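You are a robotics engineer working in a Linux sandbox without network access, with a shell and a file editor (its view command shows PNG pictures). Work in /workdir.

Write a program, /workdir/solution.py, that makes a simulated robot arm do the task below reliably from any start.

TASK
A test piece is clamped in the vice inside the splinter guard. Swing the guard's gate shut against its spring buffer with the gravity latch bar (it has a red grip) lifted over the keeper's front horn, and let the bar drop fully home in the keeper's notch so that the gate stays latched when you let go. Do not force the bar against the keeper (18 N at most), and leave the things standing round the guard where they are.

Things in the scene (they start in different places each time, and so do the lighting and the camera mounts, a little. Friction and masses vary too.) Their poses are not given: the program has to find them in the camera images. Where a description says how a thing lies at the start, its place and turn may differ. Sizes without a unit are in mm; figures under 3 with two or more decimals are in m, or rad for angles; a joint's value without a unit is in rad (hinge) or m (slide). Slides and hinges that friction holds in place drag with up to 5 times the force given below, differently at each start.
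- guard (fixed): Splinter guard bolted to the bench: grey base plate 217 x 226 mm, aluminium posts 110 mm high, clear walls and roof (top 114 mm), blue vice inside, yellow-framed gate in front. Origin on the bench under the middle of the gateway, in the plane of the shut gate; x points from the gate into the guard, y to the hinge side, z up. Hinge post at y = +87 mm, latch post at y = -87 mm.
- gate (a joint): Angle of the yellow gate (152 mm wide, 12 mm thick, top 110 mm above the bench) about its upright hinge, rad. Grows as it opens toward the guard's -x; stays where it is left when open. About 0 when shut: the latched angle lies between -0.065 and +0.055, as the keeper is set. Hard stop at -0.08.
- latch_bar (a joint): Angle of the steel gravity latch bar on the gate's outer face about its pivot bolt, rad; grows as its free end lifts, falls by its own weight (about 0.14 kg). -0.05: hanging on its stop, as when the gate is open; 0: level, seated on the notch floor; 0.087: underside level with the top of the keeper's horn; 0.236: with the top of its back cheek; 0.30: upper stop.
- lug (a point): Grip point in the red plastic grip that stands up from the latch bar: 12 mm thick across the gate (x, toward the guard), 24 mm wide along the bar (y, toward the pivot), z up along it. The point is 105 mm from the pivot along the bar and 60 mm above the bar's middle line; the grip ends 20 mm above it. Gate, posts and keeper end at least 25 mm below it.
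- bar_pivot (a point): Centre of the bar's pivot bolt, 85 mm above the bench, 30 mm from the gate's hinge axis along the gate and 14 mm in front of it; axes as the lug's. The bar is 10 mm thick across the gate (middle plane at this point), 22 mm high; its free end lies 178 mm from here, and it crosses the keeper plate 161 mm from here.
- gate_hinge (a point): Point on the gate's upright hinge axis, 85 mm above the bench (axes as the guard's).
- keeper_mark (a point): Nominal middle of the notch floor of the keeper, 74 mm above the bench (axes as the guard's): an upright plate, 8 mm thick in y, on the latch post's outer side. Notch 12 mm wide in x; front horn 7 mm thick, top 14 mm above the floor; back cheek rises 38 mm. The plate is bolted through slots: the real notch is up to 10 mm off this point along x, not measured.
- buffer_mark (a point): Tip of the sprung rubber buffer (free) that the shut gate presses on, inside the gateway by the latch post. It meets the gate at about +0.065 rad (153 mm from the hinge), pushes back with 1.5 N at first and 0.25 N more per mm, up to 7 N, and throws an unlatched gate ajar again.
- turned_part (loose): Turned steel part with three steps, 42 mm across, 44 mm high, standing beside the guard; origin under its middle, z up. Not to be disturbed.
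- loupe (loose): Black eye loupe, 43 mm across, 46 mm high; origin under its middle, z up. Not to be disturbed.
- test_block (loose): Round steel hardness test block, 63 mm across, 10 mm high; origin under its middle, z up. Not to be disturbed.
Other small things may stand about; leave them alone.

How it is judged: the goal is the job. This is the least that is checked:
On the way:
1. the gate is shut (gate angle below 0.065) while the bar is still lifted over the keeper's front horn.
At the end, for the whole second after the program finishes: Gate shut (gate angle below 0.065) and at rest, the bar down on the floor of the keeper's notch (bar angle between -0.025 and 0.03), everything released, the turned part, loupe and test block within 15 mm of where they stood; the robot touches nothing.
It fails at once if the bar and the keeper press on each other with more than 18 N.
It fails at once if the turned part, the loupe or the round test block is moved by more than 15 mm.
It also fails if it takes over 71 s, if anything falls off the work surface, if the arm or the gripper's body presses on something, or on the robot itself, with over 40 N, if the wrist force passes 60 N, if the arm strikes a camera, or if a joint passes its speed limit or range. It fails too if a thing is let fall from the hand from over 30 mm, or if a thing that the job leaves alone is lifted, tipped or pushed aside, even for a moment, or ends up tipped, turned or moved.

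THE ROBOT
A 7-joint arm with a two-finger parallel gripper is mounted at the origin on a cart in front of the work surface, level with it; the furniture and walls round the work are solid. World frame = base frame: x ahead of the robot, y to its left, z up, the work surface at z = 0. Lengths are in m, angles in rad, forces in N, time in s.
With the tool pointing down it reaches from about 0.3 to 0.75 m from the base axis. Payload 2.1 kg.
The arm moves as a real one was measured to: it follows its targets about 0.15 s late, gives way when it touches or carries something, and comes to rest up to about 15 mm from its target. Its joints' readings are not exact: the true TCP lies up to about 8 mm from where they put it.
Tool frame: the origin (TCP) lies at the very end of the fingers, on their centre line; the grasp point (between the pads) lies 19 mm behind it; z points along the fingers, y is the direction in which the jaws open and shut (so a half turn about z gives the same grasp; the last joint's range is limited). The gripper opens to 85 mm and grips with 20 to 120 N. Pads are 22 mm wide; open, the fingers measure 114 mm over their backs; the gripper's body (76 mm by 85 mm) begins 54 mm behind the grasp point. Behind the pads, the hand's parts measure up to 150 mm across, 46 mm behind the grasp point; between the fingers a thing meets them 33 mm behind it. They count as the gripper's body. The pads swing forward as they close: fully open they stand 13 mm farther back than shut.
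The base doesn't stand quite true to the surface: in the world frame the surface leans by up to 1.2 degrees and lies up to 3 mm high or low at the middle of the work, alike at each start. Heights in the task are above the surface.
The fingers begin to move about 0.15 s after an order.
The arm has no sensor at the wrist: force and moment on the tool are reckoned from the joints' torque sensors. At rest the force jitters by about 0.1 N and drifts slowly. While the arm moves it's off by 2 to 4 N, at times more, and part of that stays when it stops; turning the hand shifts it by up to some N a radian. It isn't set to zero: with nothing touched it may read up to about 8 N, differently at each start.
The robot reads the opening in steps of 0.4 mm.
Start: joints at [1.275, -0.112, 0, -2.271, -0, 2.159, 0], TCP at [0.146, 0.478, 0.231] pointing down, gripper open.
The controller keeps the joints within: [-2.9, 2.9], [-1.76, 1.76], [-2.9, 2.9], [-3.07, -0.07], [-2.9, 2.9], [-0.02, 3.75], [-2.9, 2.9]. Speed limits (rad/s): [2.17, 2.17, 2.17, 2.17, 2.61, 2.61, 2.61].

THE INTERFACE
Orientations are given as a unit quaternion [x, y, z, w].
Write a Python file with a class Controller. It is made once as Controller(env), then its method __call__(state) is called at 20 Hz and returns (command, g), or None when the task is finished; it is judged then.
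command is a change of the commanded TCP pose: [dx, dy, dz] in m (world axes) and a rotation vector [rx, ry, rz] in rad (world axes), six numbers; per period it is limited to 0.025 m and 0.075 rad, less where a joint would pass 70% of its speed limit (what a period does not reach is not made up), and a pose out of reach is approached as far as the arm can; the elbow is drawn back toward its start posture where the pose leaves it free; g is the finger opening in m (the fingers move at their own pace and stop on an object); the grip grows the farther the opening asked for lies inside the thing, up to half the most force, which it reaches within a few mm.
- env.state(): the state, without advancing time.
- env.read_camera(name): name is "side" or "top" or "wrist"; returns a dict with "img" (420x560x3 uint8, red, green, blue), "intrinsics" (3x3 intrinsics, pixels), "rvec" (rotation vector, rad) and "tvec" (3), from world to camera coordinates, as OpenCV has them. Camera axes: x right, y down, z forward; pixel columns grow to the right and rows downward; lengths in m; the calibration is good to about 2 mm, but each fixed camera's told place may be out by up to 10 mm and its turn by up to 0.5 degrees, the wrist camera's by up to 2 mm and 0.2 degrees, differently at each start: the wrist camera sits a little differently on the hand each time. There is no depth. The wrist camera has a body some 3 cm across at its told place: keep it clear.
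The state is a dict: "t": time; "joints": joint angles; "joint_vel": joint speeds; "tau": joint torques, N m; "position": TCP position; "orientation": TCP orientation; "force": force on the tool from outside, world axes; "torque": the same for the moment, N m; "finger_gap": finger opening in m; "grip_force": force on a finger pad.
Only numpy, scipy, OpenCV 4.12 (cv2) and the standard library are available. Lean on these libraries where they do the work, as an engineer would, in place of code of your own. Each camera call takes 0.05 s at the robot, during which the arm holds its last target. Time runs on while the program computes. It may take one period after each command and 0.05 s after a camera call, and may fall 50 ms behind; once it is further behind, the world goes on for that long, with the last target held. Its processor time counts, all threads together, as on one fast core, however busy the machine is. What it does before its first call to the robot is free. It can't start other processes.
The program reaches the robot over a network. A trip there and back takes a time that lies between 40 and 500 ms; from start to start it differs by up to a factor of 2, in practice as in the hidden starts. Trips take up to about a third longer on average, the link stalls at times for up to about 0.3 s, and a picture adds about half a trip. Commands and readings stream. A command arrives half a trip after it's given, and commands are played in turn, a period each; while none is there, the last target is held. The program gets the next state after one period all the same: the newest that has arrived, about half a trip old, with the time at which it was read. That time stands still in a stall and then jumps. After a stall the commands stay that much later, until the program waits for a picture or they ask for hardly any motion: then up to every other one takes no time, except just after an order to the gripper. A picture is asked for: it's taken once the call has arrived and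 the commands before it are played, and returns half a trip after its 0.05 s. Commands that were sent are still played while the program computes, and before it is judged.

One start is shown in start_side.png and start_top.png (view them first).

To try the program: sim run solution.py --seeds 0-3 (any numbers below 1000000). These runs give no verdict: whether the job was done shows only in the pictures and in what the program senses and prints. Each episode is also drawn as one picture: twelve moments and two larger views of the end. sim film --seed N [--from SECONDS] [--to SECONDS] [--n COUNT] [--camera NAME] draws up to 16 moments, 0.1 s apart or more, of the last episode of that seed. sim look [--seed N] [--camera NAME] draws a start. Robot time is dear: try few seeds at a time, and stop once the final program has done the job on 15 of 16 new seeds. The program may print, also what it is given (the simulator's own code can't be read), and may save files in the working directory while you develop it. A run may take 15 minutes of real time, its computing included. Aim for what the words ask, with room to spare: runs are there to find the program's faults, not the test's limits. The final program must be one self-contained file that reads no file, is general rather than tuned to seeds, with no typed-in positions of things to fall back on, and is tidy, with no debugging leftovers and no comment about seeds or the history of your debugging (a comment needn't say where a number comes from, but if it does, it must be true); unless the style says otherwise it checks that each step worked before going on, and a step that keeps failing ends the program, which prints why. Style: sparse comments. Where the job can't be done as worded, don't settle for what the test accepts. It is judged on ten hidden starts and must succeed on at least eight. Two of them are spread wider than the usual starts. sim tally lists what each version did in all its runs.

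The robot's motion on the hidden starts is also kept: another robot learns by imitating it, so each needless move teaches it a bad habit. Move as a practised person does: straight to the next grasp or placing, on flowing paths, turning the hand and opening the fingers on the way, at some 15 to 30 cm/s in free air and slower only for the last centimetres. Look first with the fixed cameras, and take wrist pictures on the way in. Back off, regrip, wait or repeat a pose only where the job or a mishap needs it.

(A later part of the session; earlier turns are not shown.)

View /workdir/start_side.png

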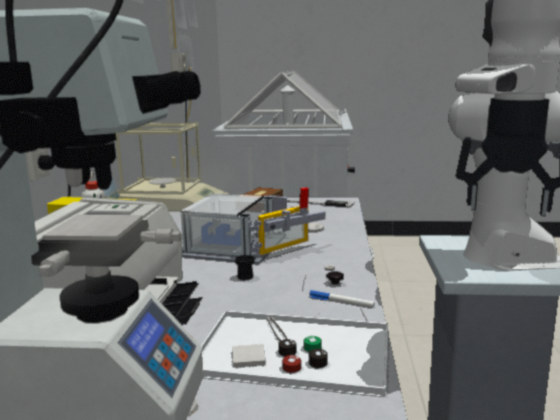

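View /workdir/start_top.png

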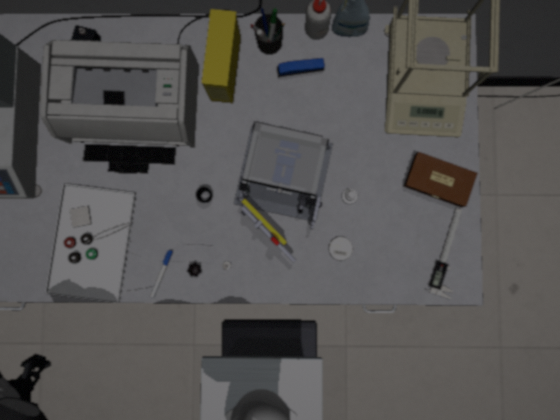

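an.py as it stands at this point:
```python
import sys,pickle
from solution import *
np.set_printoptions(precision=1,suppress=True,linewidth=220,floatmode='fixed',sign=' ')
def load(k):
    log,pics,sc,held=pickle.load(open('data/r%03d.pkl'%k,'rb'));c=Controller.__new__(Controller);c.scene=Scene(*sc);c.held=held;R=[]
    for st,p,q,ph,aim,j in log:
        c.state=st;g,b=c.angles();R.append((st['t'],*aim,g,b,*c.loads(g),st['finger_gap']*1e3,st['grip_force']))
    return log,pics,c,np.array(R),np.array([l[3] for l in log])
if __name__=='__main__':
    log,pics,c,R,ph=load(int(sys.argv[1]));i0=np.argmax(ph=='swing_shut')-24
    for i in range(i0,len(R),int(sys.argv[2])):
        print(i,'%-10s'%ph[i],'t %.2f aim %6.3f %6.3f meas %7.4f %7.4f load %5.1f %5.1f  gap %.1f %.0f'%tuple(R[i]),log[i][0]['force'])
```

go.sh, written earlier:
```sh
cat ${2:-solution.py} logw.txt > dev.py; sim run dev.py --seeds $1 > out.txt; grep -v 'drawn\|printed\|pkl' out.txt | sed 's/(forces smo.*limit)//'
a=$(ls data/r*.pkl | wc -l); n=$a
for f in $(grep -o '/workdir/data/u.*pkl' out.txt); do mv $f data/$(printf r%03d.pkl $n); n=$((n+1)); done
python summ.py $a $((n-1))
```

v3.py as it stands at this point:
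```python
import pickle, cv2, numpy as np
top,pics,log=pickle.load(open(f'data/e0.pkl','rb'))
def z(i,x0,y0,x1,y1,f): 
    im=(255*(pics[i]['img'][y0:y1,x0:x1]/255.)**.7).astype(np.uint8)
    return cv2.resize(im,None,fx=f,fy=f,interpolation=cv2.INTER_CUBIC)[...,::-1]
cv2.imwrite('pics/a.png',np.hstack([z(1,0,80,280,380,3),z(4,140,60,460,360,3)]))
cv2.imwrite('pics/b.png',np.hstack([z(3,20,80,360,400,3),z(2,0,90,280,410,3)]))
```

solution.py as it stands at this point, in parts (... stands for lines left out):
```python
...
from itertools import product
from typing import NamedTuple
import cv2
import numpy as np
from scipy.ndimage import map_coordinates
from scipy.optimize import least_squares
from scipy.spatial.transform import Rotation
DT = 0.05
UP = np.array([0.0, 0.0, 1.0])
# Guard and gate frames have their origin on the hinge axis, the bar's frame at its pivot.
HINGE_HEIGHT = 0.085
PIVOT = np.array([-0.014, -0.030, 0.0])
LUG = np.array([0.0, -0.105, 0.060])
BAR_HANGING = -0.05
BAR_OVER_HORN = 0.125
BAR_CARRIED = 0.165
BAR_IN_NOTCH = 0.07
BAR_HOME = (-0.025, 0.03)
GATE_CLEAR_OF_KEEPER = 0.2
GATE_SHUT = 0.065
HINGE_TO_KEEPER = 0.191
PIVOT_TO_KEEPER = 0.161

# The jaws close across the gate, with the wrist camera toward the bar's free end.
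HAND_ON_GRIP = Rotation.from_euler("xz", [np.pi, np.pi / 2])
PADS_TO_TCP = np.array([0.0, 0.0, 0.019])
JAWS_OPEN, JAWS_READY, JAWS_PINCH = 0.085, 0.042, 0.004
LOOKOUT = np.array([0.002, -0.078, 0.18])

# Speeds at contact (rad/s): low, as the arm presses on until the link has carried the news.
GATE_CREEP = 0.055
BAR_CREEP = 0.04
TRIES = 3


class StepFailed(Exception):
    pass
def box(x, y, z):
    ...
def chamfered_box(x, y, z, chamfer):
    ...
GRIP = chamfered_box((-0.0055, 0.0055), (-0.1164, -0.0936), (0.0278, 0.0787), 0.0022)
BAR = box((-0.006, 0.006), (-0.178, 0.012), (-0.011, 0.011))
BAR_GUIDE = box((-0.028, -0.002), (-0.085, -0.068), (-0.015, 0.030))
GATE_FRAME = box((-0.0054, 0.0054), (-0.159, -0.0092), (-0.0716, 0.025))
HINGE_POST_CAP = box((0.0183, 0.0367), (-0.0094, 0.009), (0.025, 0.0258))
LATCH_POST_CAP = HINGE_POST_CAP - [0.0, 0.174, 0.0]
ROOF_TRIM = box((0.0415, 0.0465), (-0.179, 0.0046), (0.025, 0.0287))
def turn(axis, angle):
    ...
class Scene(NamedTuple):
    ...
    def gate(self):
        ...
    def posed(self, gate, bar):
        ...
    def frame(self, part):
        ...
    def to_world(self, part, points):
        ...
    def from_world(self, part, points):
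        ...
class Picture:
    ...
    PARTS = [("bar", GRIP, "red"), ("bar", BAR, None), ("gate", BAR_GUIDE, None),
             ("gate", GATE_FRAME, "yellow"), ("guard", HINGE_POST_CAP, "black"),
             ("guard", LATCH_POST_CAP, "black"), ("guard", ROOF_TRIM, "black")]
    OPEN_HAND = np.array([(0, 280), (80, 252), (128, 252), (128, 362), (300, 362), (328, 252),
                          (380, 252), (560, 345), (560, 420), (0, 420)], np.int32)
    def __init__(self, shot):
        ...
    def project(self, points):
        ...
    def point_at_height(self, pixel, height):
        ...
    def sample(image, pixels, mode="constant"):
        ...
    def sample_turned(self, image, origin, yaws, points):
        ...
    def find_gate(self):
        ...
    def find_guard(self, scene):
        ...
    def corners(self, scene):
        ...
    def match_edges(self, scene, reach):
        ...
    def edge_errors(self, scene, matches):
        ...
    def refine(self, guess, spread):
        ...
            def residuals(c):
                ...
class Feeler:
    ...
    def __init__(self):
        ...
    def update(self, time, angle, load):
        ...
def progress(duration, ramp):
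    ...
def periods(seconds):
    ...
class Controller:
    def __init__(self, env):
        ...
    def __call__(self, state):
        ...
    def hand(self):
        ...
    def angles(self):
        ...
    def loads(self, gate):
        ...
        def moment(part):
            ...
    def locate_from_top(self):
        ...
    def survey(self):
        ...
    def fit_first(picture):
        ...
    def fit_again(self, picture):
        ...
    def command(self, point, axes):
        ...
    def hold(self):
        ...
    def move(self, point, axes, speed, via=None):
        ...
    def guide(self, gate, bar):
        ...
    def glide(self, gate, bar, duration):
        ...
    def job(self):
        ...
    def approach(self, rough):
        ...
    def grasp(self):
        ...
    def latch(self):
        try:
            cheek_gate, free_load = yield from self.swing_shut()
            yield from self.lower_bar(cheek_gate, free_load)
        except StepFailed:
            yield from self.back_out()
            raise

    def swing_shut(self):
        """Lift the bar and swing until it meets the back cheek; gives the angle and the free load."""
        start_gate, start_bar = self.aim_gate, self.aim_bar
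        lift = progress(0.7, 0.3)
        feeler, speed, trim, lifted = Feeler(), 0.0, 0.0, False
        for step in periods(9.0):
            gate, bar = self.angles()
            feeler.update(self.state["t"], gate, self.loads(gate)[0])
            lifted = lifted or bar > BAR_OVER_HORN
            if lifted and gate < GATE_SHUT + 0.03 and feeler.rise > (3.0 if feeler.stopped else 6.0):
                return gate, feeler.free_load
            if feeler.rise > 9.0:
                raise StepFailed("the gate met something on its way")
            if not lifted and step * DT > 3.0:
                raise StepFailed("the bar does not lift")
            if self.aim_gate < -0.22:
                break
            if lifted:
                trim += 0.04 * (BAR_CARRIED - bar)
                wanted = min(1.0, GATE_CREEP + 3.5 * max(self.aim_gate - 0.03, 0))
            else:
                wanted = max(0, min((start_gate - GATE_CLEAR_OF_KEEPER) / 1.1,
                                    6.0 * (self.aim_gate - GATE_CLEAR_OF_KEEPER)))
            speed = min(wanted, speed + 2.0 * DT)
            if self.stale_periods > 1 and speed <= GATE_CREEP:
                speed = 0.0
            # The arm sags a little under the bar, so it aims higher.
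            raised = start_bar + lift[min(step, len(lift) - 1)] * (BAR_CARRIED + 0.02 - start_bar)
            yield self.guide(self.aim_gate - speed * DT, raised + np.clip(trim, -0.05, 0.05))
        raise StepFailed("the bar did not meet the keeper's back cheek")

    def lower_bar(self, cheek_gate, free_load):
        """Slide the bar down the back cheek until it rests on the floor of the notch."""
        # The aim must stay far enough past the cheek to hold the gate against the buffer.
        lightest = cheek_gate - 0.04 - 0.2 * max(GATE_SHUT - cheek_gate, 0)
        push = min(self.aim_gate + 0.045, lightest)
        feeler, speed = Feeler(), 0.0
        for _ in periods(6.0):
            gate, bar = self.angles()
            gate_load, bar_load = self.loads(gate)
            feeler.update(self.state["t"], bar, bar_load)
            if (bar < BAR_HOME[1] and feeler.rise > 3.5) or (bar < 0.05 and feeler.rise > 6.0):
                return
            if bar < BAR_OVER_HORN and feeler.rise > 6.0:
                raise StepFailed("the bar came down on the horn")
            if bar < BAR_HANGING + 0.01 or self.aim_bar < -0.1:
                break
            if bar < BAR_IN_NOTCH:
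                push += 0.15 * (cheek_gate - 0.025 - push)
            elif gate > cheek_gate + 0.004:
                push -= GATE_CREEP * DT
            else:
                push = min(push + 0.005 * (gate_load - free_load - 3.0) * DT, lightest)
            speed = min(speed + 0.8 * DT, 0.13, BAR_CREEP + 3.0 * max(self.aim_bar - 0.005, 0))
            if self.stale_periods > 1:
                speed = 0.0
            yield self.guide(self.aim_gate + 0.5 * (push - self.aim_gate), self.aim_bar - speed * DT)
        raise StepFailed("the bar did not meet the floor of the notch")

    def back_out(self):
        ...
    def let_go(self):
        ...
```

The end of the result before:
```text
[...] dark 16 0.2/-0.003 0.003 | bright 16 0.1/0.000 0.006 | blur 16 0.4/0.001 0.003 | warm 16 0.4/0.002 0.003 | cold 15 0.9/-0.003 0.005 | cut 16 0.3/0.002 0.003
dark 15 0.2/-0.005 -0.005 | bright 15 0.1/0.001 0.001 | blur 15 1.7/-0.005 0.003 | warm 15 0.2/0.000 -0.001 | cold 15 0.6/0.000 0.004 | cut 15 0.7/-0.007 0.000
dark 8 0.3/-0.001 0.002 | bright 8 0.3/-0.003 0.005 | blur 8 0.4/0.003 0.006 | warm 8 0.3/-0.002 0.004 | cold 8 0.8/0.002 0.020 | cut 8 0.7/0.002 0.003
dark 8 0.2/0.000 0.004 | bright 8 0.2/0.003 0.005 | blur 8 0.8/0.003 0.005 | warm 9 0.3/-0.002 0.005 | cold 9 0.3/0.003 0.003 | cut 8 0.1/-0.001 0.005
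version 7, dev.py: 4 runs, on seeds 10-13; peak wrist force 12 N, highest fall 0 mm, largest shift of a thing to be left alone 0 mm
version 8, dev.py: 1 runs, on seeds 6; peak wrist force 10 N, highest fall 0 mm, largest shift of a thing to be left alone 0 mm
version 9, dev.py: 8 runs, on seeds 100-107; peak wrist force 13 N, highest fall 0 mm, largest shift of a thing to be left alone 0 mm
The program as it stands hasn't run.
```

```bash
cd /workdir; python - <<'E'
s=open('solution.py').read()
def rep(a,b):
    global s
    assert s.count(a)==1,a
    s=s.replace(a,b)
rep("push += 0.15 * (cheek_gate - 0.025 - push)","push += 0.25 * (cheek_gate - 0.005 - push)")
rep("if (bar < BAR_HOME[1] and feeler.rise > 3.5) or (bar < 0.05 and feeler.rise > 6.0):","if bar < 0.045 and feeler.rise > (3.0 if feeler.stopped else 6.0):")
rep("self.aim_gate < -0.22","self.aim_gate < -0.25")
rep("BAR_IN_NOTCH = 0.07","BAR_IN_NOTCH = 0.075")
rep('''# Speeds at contact (rad/s): low, as the arm presses on until the link has carried the news.
''','''# Speeds at contact (rad/s): low, as the arm keeps pressing for one network round trip.
''')
rep('''            yield from self.lower_bar(cheek_gate''','''            yield from self.lower_bar(cheek_gate''')
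open('solution.py','w').write(s)
E
bash go.sh 105-106; python an.py 16 2 | sed -n '/lower_bar/,$p' | sed -n 12,32p | cut -c1-92; sed -n '1,50p;/^class Feeler/,$p' solution.py
```

```text
seed 105: ran (15.08 s)
  peaks : {'wrist_N': 12.75, 'joint_speed': 0.32}
    Gate at 0.014 rad, bar at -0.000 rad.
seed 106: ran (16.62 s)
  peaks : {'wrist_N': 9.15, 'joint_speed': 0.31}
    Gate at -0.046 rad, bar at 0.006 rad.
2 run
16 T13.0 H(0.60 0.05) yaw -0.36 g0 0.84 z 0.0857 held [-3.2  2.1] carry 0.165-0.173 cheek -0.004 lead 0.098 back 0.0000 floor 0.003 | N cheek 9.0 (min 3.4) floor 9.5 | falserise 0.0 all 1.8 bar 1.1 | sw 4.2 lo 2.4
17 T14.7 H(0.64 -0.00) yaw -0.24 g0 0.80 z 0.0863 held [-3.1  1.8] carry 0.163-0.169 cheek -0.055 lead 0.125 back 0.0001 floor -0.002 | N cheek 7.7 (min 2.1) floor 5.8 | falserise -0.0 all 1.6 bar 2.5 | sw 5.7 lo 2.2
189 lower_bar  t 10.22 aim -0.058  0.041 meas -0.0053  0.1019 load  11.5   1.8  gap 11.4 72 
191 lower_bar  t 10.28 aim -0.058  0.028 meas -0.0052  0.0944 load  11.3   1.9  gap 11.4 73 
193 lower_bar  t 10.40 aim -0.058  0.018 meas -0.0053  0.0779 load  11.4   2.6  gap 11.4 74 
195 lower_bar  t 10.43 aim -0.044  0.011 meas -0.0053  0.0735 load  11.7   2.1  gap 11.4 74 
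197 lower_bar  t 10.61 aim -0.031  0.005 meas -0.0054  0.0501 load  11.7   1.9  gap 11.4 75 
199 lower_bar  t 10.71 aim -0.022  0.001 meas -0.0054  0.0368 load  11.6   1.8  gap 11.4 75 
201 lower_bar  t 10.80 aim -0.016 -0.003 meas -0.0055  0.0255 load  11.8   2.5  gap 11.4 76 
203 lower_bar  t 10.90 aim -0.013 -0.007 meas -0.0051  0.0152 load  10.5   2.5  gap 11.4 75 
205 lower_bar  t 11.01 aim -0.011 -0.011 meas -0.0046  0.0076 load   8.5   2.5  gap 11.4 71 
207 lower_bar  t 11.09 aim -0.010 -0.015 meas -0.0044  0.0045 load   7.9   3.2  gap 11.4 68 
209 lower_bar  t 11.12 aim -0.010 -0.019 meas -0.0042  0.0043 load   7.2   3.2  gap 11.4 67 
211 lower_bar  t 11.12 aim -0.009 -0.019 meas -0.0042  0.0043 load   7.2   3.2  gap 11.4 67 
213 lower_bar  t 11.40 aim -0.009 -0.021 meas -0.0036  0.0038 load   5.4   5.3  gap 11.4 62 
215 let_go     t 11.50 aim -0.009 -0.023 meas -0.0036  0.0036 load   5.2   5.8  gap 11.4 61 
217 let_go     t 11.62 aim -0.009 -0.023 meas -0.0036  0.0035 load   5.3   6.2  gap 11.4 61 
219 let_go     t 11.70 aim -0.009 -0.023 meas -0.0035  0.0034 load   5.5   6.6  gap 11.4 61 
221 let_go     t 11.82 aim -0.009 -0.023 meas -0.0033  0.0031 load   5.4   7.2  gap 11.4 61 
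223 let_go     t 11.92 aim -0.009 -0.023 meas -0.0033  0.0031 load   5.2   8.3  gap 11.4 61 
225 let_go     t 12.01 aim -0.009 -0.023 meas -0.0032  0.0028 load   5.2   8.8  gap 11.4 61 
227 let_go     t 12.10 aim -0.009 -0.023 meas -0.0032  0.0031 load   4.7  10.0  gap 11.4 61 
229 let_go     t 12.20 aim -0.009 -0.023 meas  0.0018 -0.0039 load  -0.4   1.3  gap 24.6 0 [
"""Shut and latch the splinter guard's gate.

The top camera finds the gate and one wrist picture fixes its pose. The hand pinches the red grip,
lifts the bar, swings the gate until the bar touches the keeper's back cheek, and sets the bar
down in the notch.
"""
from itertools import product
from typing import NamedTuple

import cv2
import numpy as np
from scipy.ndimage import map_coordinates
from scipy.optimize import least_squares
from scipy.spatial.transform import Rotation

DT = 0.05
UP = np.array([0.0, 0.0, 1.0])

# Guard and gate frames have their origin on the hinge axis, the bar's frame at its pivot.
HINGE_HEIGHT = 0.085
PIVOT = np.array([-0.014, -0.030, 0.0])
LUG = np.array([0.0, -0.105, 0.060])
BAR_HANGING = -0.05
BAR_OVER_HORN = 0.125
BAR_CARRIED = 0.165
BAR_IN_NOTCH = 0.075
BAR_HOME = (-0.025, 0.03)
GATE_CLEAR_OF_KEEPER = 0.2
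GATE_SHUT = 0.065
HINGE_TO_KEEPER = 0.191
PIVOT_TO_KEEPER = 0.161

# The jaws close across the gate, with the wrist camera toward the bar's free end.
HAND_ON_GRIP = Rotation.from_euler("xz", [np.pi, np.pi / 2])
PADS_TO_TCP = np.array([0.0, 0.0, 0.019])
JAWS_OPEN, JAWS_READY, JAWS_PINCH = 0.085, 0.042, 0.004
LOOKOUT = np.array([0.002, -0.078, 0.18])

# Speeds at contact (rad/s): low, as the arm keeps pressing for one network round trip.
GATE_CREEP = 0.055
BAR_CREEP = 0.04
TRIES = 3


class StepFailed(Exception):
    pass


def box(x, y, z):
    return np.array(list(product(x, y, z)))
class Feeler:
    """Tells a hard stop from springs and sensor drift: the load rises while the angle stays."""

    def __init__(self):
        self.trace = {}
        self.free_load = self.rise = 0.0
        self.stopped = False

    def update(self, time, angle, load):
        self.trace[time] = angle, load
        times = np.array(list(self.trace))
        angles, loads = np.array(list(self.trace.values())).T
        before = loads[angles > angle + 0.005]
        self.free_load = np.mean(before[-4:] if len(before) >= 3 else loads[:3])
        self.rise = np.mean(loads[-2:]) - self.free_load
        earlier = angles[times < time - 0.11]
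        self.stopped = len(earlier) > 0 and earlier[-1] - angle < 0.0012


def progress(duration, ramp):
    """Share of a move done after each period: a steady speed between two smooth ramps."""
    t = (np.arange(int(np.ceil(duration / DT))) + 0.5) * DT
    speed = np.sin(np.pi / 2 * np.clip(np.minimum(t, t[::-1]) / ramp, 0, 1)) ** 2
    return np.cumsum(speed) / speed.sum()


def periods(seconds):
    return range(round(seconds / DT))


class Controller:
    def __init__(self, env):
        self.env = env
        self.state = env.state()
        self.target, self.target_axes = self.hand()
        self.jaws = JAWS_OPEN
        self.scene = None
        self.held = LUG
        self.aim_gate = self.aim_bar = 0.0
        self.stale_periods = 0
        self.steps = self.job()

    def __call__(self, state):
        self.stale_periods = self.stale_periods + 1 if state["t"] == self.state["t"] else 0
        self.state = state
        try:
            return next(self.steps, None)
        except StepFailed as failure:
            print(f"Stopped: {failure}.")
            return None

    # Sensing

    def hand(self):
        """Measured point between the pads, and the hand's orientation."""
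        axes = Rotation.from_quat(self.state["orientation"])
        return self.state["position"] - axes.apply(PADS_TO_TCP), axes

    def angles(self):
        """Gate and bar angles that follow from the place of the hand holding the grip."""
        x, y, z = self.scene.from_world("guard", self.hand()[0])
        _, along, above = self.held
        bar = np.arcsin(np.clip(z / np.hypot(along, above), -1, 1)) - np.arctan2(above, -along)
        shut = PIVOT + turn("x", -bar).apply(self.held)
        return np.arctan2(-x, -y) - np.arctan2(-shut[0], -shut[1]), bar

    def loads(self, gate):
        """The hand's moments shutting the gate and lowering the bar, as forces at the keeper."""
        scene = self.scene.posed(gate, 0.0)

        def moment(part):
            origin, axes = scene.frame(part)
            lever = self.state["position"] - origin
            return -axes.apply(self.state["torque"] + np.cross(lever, self.state["force"]), inverse=True)

        return moment("gate")[2] / HINGE_TO_KEEPER, moment("bar")[0] / PIVOT_TO_KEEPER

    def locate_from_top(self):
        for _ in range(TRIES):
            scene = Picture(self.env.read_camera("top")).find_gate()
            if scene:
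                return scene
        raise StepFailed("the top camera does not show the gate")

    def survey(self):
        """Fit the scene to a wrist picture; if that fails, look again from higher up."""
        for attempt in range(TRIES):
            if attempt:
                yield from self.move(self.target + 0.03 * UP, self.target_axes, 0.2)
            picture = Picture(self.env.read_camera("wrist"))
            scene = self.fit_again(picture) if self.scene else self.fit_first(picture)
            if scene:
                self.scene = scene
                return
        raise StepFailed("the wrist pictures do not show gate and guard clearly")

    @staticmethod
    def fit_first(picture):
        rough = picture.find_gate()
        spread = (0.01, 0.01, 0.004, 0.008, 0.008, 0.05, 0.05, 1e-4)
        return rough and picture.refine(picture.find_guard(rough), spread)

    def fit_again(self, picture):
        rough = picture.find_gate()
        spread = (0.002, 0.002, 0.002, 0.004, 0.004, 0.01, 0.05, 0.05)
        return rough and picture.refine(self.scene._replace(gate_yaw=rough.gate_yaw, bar=0.0), spread)

    # Motion

    def command(self, point, axes):
        shift = point - self.target + axes.apply(PADS_TO_TCP) - self.target_axes.apply(PADS_TO_TCP)
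        rotation = (axes * self.target_axes.inv()).as_rotvec()
        self.target, self.target_axes = point, axes
        return np.r_[shift, rotation], self.jaws

    def hold(self):
        return self.command(self.target, self.target_axes)

    def move(self, point, axes, speed, via=None):
        """Travel at the given speed (m/s), turning at up to 1 rad/s, on a curve bent toward via."""
        start, start_axes = self.target, self.target_axes
        via = (start + point) / 2 if via is None else via
        rotation = (axes * start_axes.inv()).as_rotvec()
        length = np.linalg.norm(via - start) + np.linalg.norm(point - via)
        for s in progress(max(length / speed, np.linalg.norm(rotation)) + 0.4, 0.4):
            yield self.command((1 - s) ** 2 * start + 2 * s * (1 - s) * via + s ** 2 * point,
                               Rotation.from_rotvec(s * rotation) * start_axes)

    def guide(self, gate, bar):
        """Command the pose that holds the grip at these gate and bar angles."""
        self.aim_gate, self.aim_bar = gate, bar
        origin, axes = self.scene.posed(gate, bar).frame("bar")
        return self.command(origin + axes.apply(self.held), axes * HAND_ON_GRIP)

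    def glide(self, gate, bar, duration):
        start = np.array([self.aim_gate, self.aim_bar])
        for s in progress(duration, duration / 2):
            yield self.guide(*(start + s * ([gate, bar] - start)))

    # Steps of the job

    def job(self):
        yield from self.approach(self.locate_from_top())
        yield from self.survey()
        for _ in range(TRIES):
            try:
                yield from self.grasp()
                yield from self.latch()
            except StepFailed as failure:
                print(f"Mishap: {failure}.")
            yield from self.let_go()
            yield from self.survey()
            print(f"Gate at {self.scene.gate:.3f} rad, bar at {self.scene.bar:.3f} rad.")
            if self.scene.gate < GATE_SHUT and BAR_HOME[0] < self.scene.bar < BAR_HOME[1]:
                return
        raise StepFailed(f"the gate is not latched after {TRIES} tries")

    def approach(self, rough):
        """Go to where the wrist camera sees gate and posts, with most of the hand's turn done."""
        axes = turn("z", rough.gate_yaw) * HAND_ON_GRIP
        to_come = 0.25 * (self.target_axes * axes.inv()).as_rotvec()
        yield from self.move(rough.to_world("gate", LOOKOUT), Rotation.from_rotvec(to_come) * axes, 0.3)

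    def grasp(self):
        origin, axes = self.scene.frame("bar")
        lug = origin + axes.apply(LUG + 0.002 * UP)
        self.jaws = JAWS_READY
        for command in self.move(lug, axes * HAND_ON_GRIP, 0.2, via=lug + 0.06 * UP):
            yield command
            if np.linalg.norm(self.target - lug) < 0.002:
                self.jaws = JAWS_PINCH
        for _ in periods(2.5):
            yield self.hold()
            if self.state["grip_force"] > 30 and self.state["finger_gap"] < 0.016:
                break
        else:
            raise StepFailed("the fingers did not close on the grip")
        self.held = self.scene.from_world("bar", self.hand()[0]) * [0, 1, 1]
        if self.state["finger_gap"] < 0.008 or np.linalg.norm(self.held - LUG) > 0.013:
            raise StepFailed("the grip is not well between the pads")
        self.aim_gate, self.aim_bar = self.scene.gate, self.scene.bar

    def latch(self):
        try:
            cheek_gate, free_load = yield from self.swing_shut()
            yield from self.lower_bar(cheek_gate, free_load)
        except StepFailed:
            yield from self.back_out()
            raise

    def swing_shut(self):
        """Lift the bar and swing until it meets the back cheek; gives the angle and the free load."""
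        start_gate, start_bar = self.aim_gate, self.aim_bar
        lift = progress(0.7, 0.3)
        feeler, speed, trim, lifted = Feeler(), 0.0, 0.0, False
        for step in periods(9.0):
            gate, bar = self.angles()
            feeler.update(self.state["t"], gate, self.loads(gate)[0])
            lifted = lifted or bar > BAR_OVER_HORN
            if lifted and gate < GATE_SHUT + 0.03 and feeler.rise > (3.0 if feeler.stopped else 6.0):
                return gate, feeler.free_load
            if feeler.rise > 9.0:
                raise StepFailed("the gate met something on its way")
            if not lifted and step * DT > 3.0:
                raise StepFailed("the bar does not lift")
            if self.aim_gate < -0.25:
                break
            if lifted:
                trim += 0.04 * (BAR_CARRIED - bar)
                wanted = min(1.0, GATE_CREEP + 3.5 * max(self.aim_gate - 0.03, 0))
            else:
                wanted = max(0, min((start_gate - GATE_CLEAR_OF_KEEPER) / 1.1,
                                    6.0 * (self.aim_gate - GATE_CLEAR_OF_KEEPER)))
            speed = min(wanted, speed + 2.0 * DT)
            if self.stale_periods > 1 and speed <= GATE_CREEP:
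                speed = 0.0
            # The arm sags a little under the bar, so it aims higher.
            raised = start_bar + lift[min(step, len(lift) - 1)] * (BAR_CARRIED + 0.02 - start_bar)
            yield self.guide(self.aim_gate - speed * DT, raised + np.clip(trim, -0.05, 0.05))
        raise StepFailed("the bar did not meet the keeper's back cheek")

    def lower_bar(self, cheek_gate, free_load):
        """Slide the bar down the back cheek until it rests on the floor of the notch."""
        # The aim must stay far enough past the cheek to hold the gate against the buffer.
        lightest = cheek_gate - 0.04 - 0.2 * max(GATE_SHUT - cheek_gate, 0)
        push = min(self.aim_gate + 0.045, lightest)
        feeler, speed = Feeler(), 0.0
        for _ in periods(6.0):
            gate, bar = self.angles()
            gate_load, bar_load = self.loads(gate)
            feeler.update(self.state["t"], bar, bar_load)
            if bar < 0.045 and feeler.rise > (3.0 if feeler.stopped else 6.0):
                return
            if bar < BAR_OVER_HORN and feeler.rise > 6.0:
                raise StepFailed("the bar came down on the horn")
            if bar < BAR_HANGING + 0.01 or self.aim_bar < -0.1:
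                break
            if bar < BAR_IN_NOTCH:
                push += 0.25 * (cheek_gate - 0.005 - push)
            elif gate > cheek_gate + 0.004:
                push -= GATE_CREEP * DT
            else:
                push = min(push + 0.005 * (gate_load - free_load - 3.0) * DT, lightest)
            speed = min(speed + 0.8 * DT, 0.13, BAR_CREEP + 3.0 * max(self.aim_bar - 0.005, 0))
            if self.stale_periods > 1:
                speed = 0.0
            yield self.guide(self.aim_gate + 0.5 * (push - self.aim_gate), self.aim_bar - speed * DT)
        raise StepFailed("the bar did not meet the floor of the notch")

    def back_out(self):
        """Ease off and, if the bar lifts over the horn, let it down again clear of the keeper."""
        gate, bar = self.angles()
        yield from self.glide(gate, bar, 0.3)
        yield from self.glide(gate, BAR_CARRIED + 0.02, 0.8)
        for _ in periods(1.0):
            yield self.hold()
            if self.angles()[1] > BAR_OVER_HORN:
                yield from self.glide(max(gate, GATE_CLEAR_OF_KEEPER + 0.1), self.aim_bar, 1.0)
                break
        yield from self.glide(self.aim_gate, BAR_HANGING, 0.8)
        for _ in periods(0.6):
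            yield self.hold()

    def let_go(self):
        """Take the strain off the grip while the fingers open, then rise."""
        start, start_axes = self.target, self.target_axes
        point, axes = self.hand()
        rotation = (axes * start_axes.inv()).as_rotvec()
        self.jaws = JAWS_OPEN
        for s in progress(0.25, 0.05):
            yield self.command(start + s * (point - start), Rotation.from_rotvec(s * rotation) * start_axes)
        for _ in periods(2.0):
            if self.state["finger_gap"] > 0.014:
                break
            yield self.hold()
        else:
            raise StepFailed("the fingers do not open")
        yield from self.move(self.target + 0.1 * UP, self.target_axes, 0.2)
```

```bash
cd /workdir; sim run solution.py --seeds 5000-5007 | grep -v 'printed' | sed 's/(forces smo.*limit)//'
```

```text
seed 5000: ran (15.12 s, 0.06 s of it while the program computed)
  peaks : {'wrist_N': 9.17, 'joint_speed': 0.24}
    Gate at 0.035 rad, bar at 0.003 rad.
seed 5001: ran (16.14 s)
  peaks : {'wrist_N': 7.74, 'joint_speed': 0.29}
    Gate at -0.025 rad, bar at 0.006 rad.
seed 5002: ran (14.87 s)
  peaks : {'wrist_N': 8.77, 'joint_speed': 0.32}
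    Gate at 0.023 rad, bar at -0.001 rad.
seed 5003: ran (14.41 s)
  peaks : {'wrist_N': 8.4, 'joint_speed': 0.26}
    Gate at 0.011 rad, bar at 0.004 rad.
seed 5004: ran (13.35 s, 0.05 s of it while the program computed)
  peaks : {'wrist_N': 6.78, 'joint_speed': 0.31}
    Gate at 0.048 rad, bar at 0.007 rad.
seed 5005: ran (15.47 s)
  peaks : {'wrist_N': 8.22, 'joint_speed': 0.27}
    Gate at -0.041 rad, bar at 0.002 rad.
seed 5006: ran (15.7 s)
  peaks : {'wrist_N': 9.53, 'joint_speed': 0.31}
    Gate at 0.006 rad, bar at 0.005 rad.
seed 5007: ran (14.12 s)
  peaks : {'wrist_N': 11.92, 'joint_speed': 0.34}
    Gate at 0.047 rad, bar at 0.002 rad.
seed 5000 drawn, picture: /workdir/pics/film_39_5000.png
seed 5001 drawn, picture: /workdir/pics/film_39_5001.png
seed 5002 drawn, picture: /workdir/pics/film_39_5002.png
seed 5003 drawn, picture: /workdir/pics/film_39_5003.png
seed 5004 drawn, picture: /workdir/pics/film_39_5004.png
seed 5005 drawn, picture: /workdir/pics/film_39_5005.png
seed 5006 drawn, picture: /workdir/pics/film_39_5006.png
seed 5007 drawn, picture: /workdir/pics/film_39_5007.png
8 run
```

```bash
cd /workdir; sim run solution.py --seeds 5008-5015 | grep -v 'printed\|drawn' | sed 's/(forces smo.*limit)//'; sim tally; python - <<'E'
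import cv2,glob,numpy as np
F=sorted(glob.glob('pics/film_*_50??.png'),key=lambda f:f[-8:])
I=[cv2.resize(cv2.imread(f)[675:,:600][20:400,60:440],(400,400)) for f in F]
cv2.imwrite('pics/a.png',np.vstack([np.hstack(I[i:i+4]) for i in range(0,16,4)]))
E
```

View /workdir/pics/a.png

View /workdir/pics/film_39_5007.png

```text
seed 5008: ran (14.35 s)
  peaks : {'wrist_N': 6.6, 'joint_speed': 0.3}
    Gate at 0.054 rad, bar at 0.004 rad.
seed 5009: ran (14.77 s)
  peaks : {'wrist_N': 7.12, 'joint_speed': 0.24}
    Gate at 0.013 rad, bar at -0.000 rad.
seed 5010: ran (15.81 s)
  peaks : {'wrist_N': 13.22, 'joint_speed': 0.31}
    Gate at -0.039 rad, bar at 0.002 rad.
seed 5011: ran (16.07 s)
  peaks : {'wrist_N': 13.99, 'joint_speed': 0.29}
    Gate at -0.051 rad, bar at 0.000 rad.
seed 5012: ran (14.36 s)
  peaks : {'wrist_N': 7.16, 'joint_speed': 0.24}
    Gate at 0.011 rad, bar at 0.005 rad.
seed 5013: ran (14.27 s)
  peaks : {'wrist_N': 6.73, 'joint_speed': 0.23}
    Gate at 0.013 rad, bar at -0.001 rad.
seed 5014: ran (14.29 s, 0.05 s of it while the program computed)
  peaks : {'wrist_N': 8.58, 'joint_speed': 0.34}
    Gate at -0.018 rad, bar at 0.005 rad.
seed 5015: ran (13.96 s)
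  peaks : {'wrist_N': 7.19, 'joint_speed': 0.27}
    Gate at 0.014 rad, bar at 0.000 rad.
8 run
version 1, grab.py: 1 runs, on seeds 0; peak wrist force 0 N, highest fall 0 mm, largest shift of a thing to be left alone 0 mm
version 2, grab.py: 7 runs, on seeds 1-7; peak wrist force 0 N, highest fall 0 mm, largest shift of a thing to be left alone 0 mm
version 3, ex1.py: 2 runs, on seeds 0-1; peak wrist force 2 N, highest fall 0 mm, largest shift of a thing to be left alone 0 mm
version 4, dev.py: 1 runs, on seeds 0; peak wrist force 27 N, highest fall 0 mm, largest shift of a thing to be left alone 0 mm
version 5, dev.py: 1 runs, on seeds 0; peak wrist force 14 N, highest fall 0 mm, largest shift of a thing to be left alone 0 mm
version 6, dev.py: 4 runs, on seeds 4-7; peak wrist force 11 N, highest fall 0 mm, largest shift of a thing to be left alone 0 mm
version 7, dev.py: 4 runs, on seeds 10-13; peak wrist force 12 N, highest fall 0 mm, largest shift of a thing to be left alone 0 mm
version 8, dev.py: 1 runs, on seeds 6; peak wrist force 10 N, highest fall 0 mm, largest shift of a thing to be left alone 0 mm
version 9, dev.py: 8 runs, on seeds 100-107; peak wrist force 13 N, highest fall 0 mm, largest shift of a thing to be left alone 0 mm
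version 10, dev.py: 2 runs, on seeds 105-106; peak wrist force 13 N, highest fall 0 mm, largest shift of a thing to be left alone 0 mm
version 11, solution.py as it stands: 16 runs, on seeds 5000-5015; peak wrist force 14 N, highest fall 0 mm, largest shift of a thing to be left alone 0 mm
```

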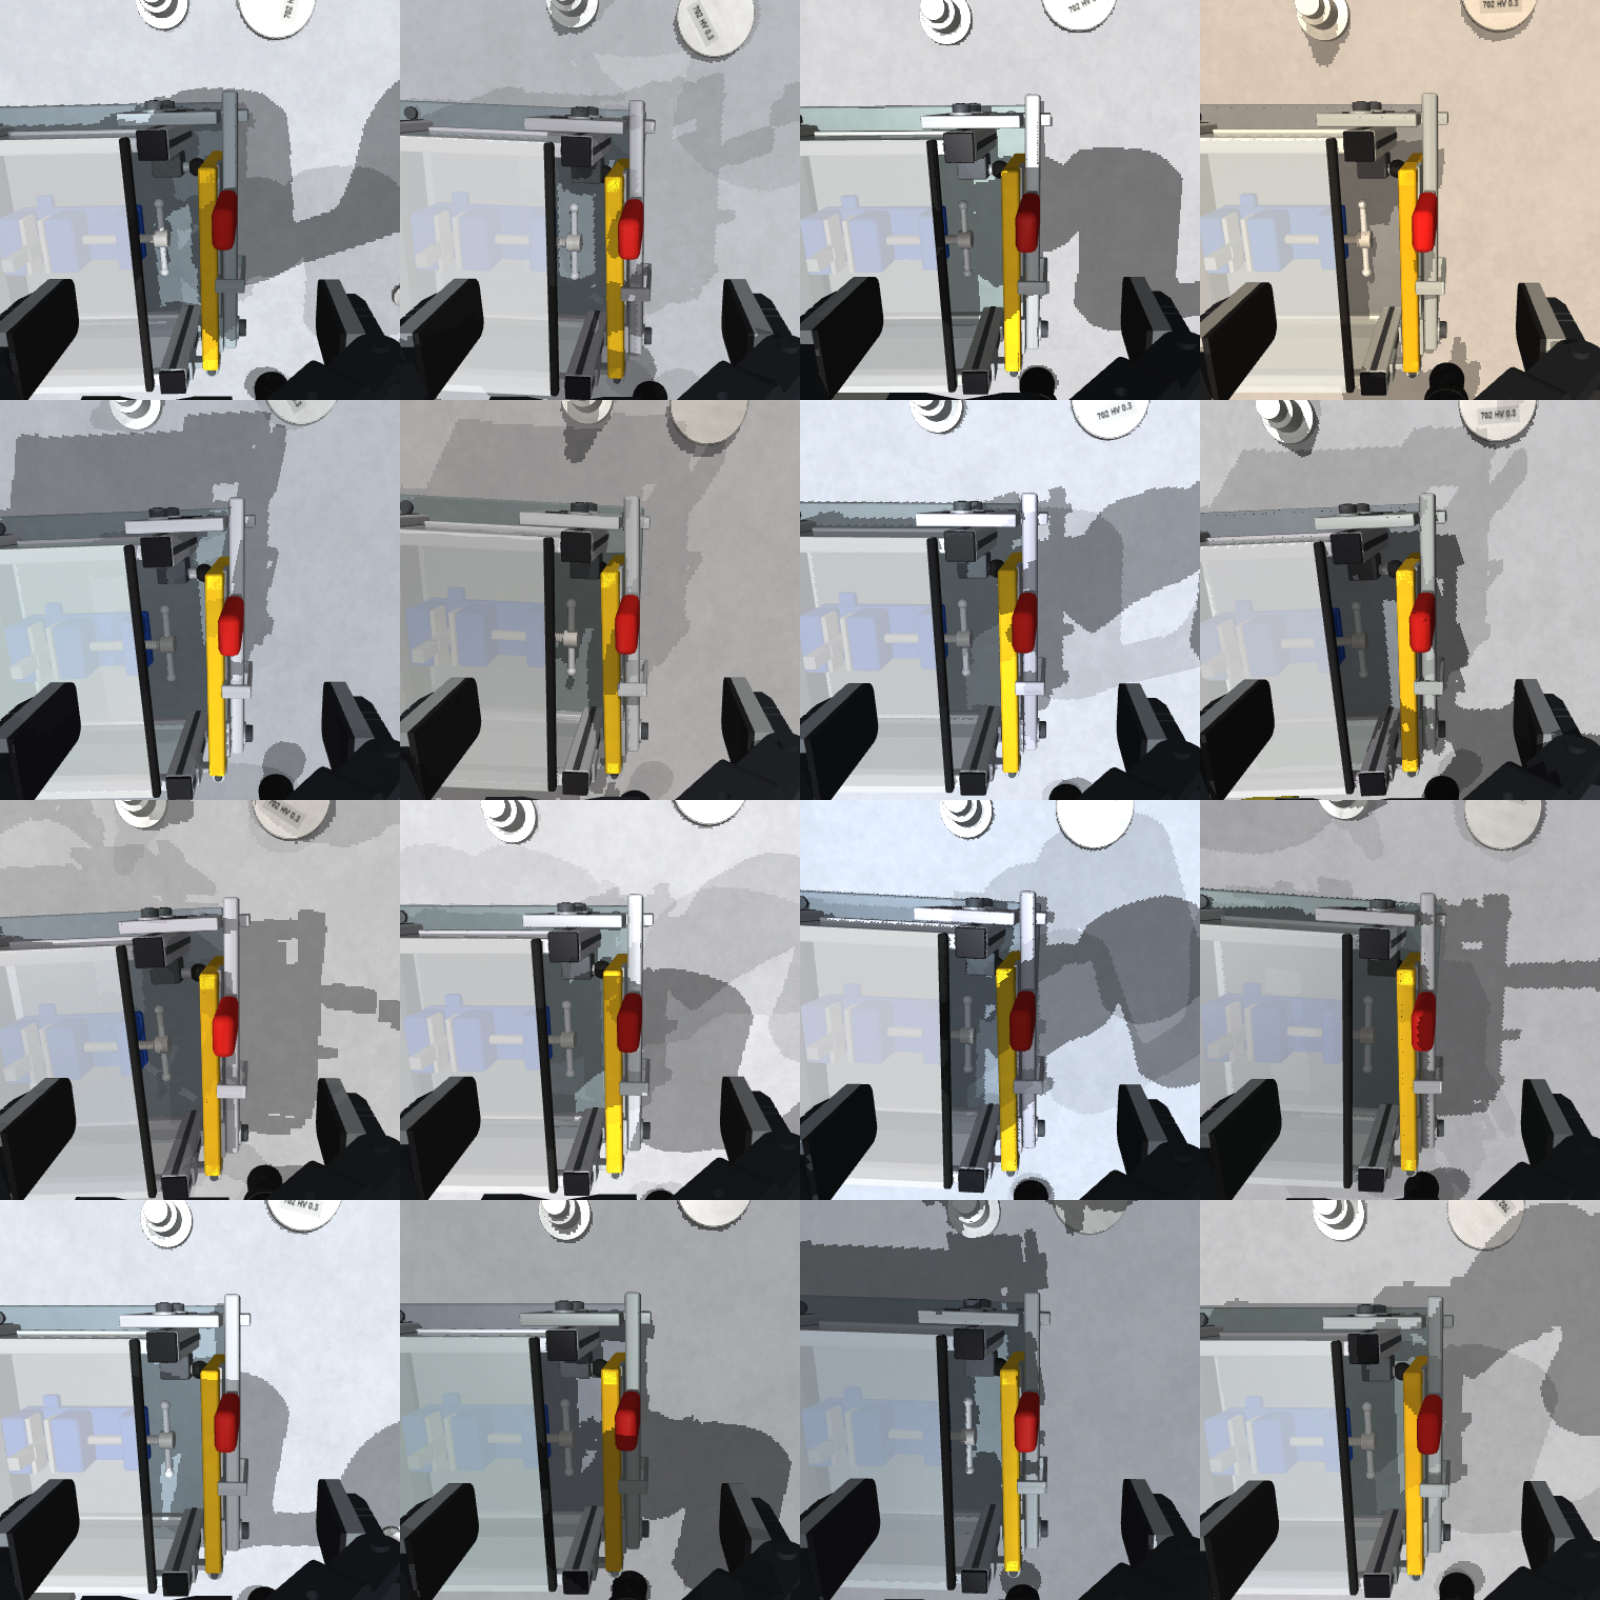

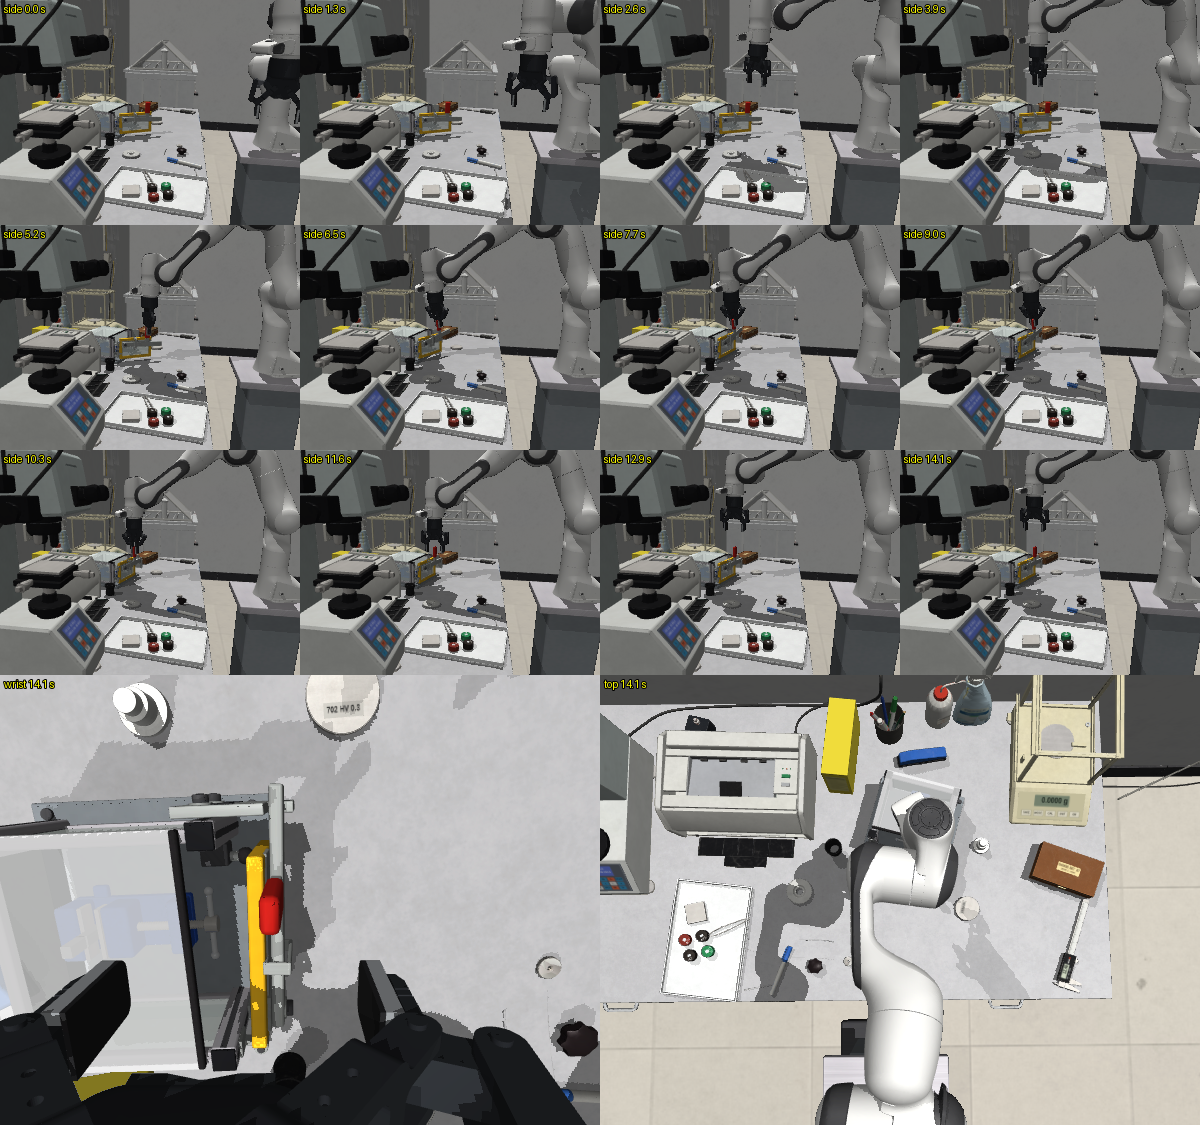

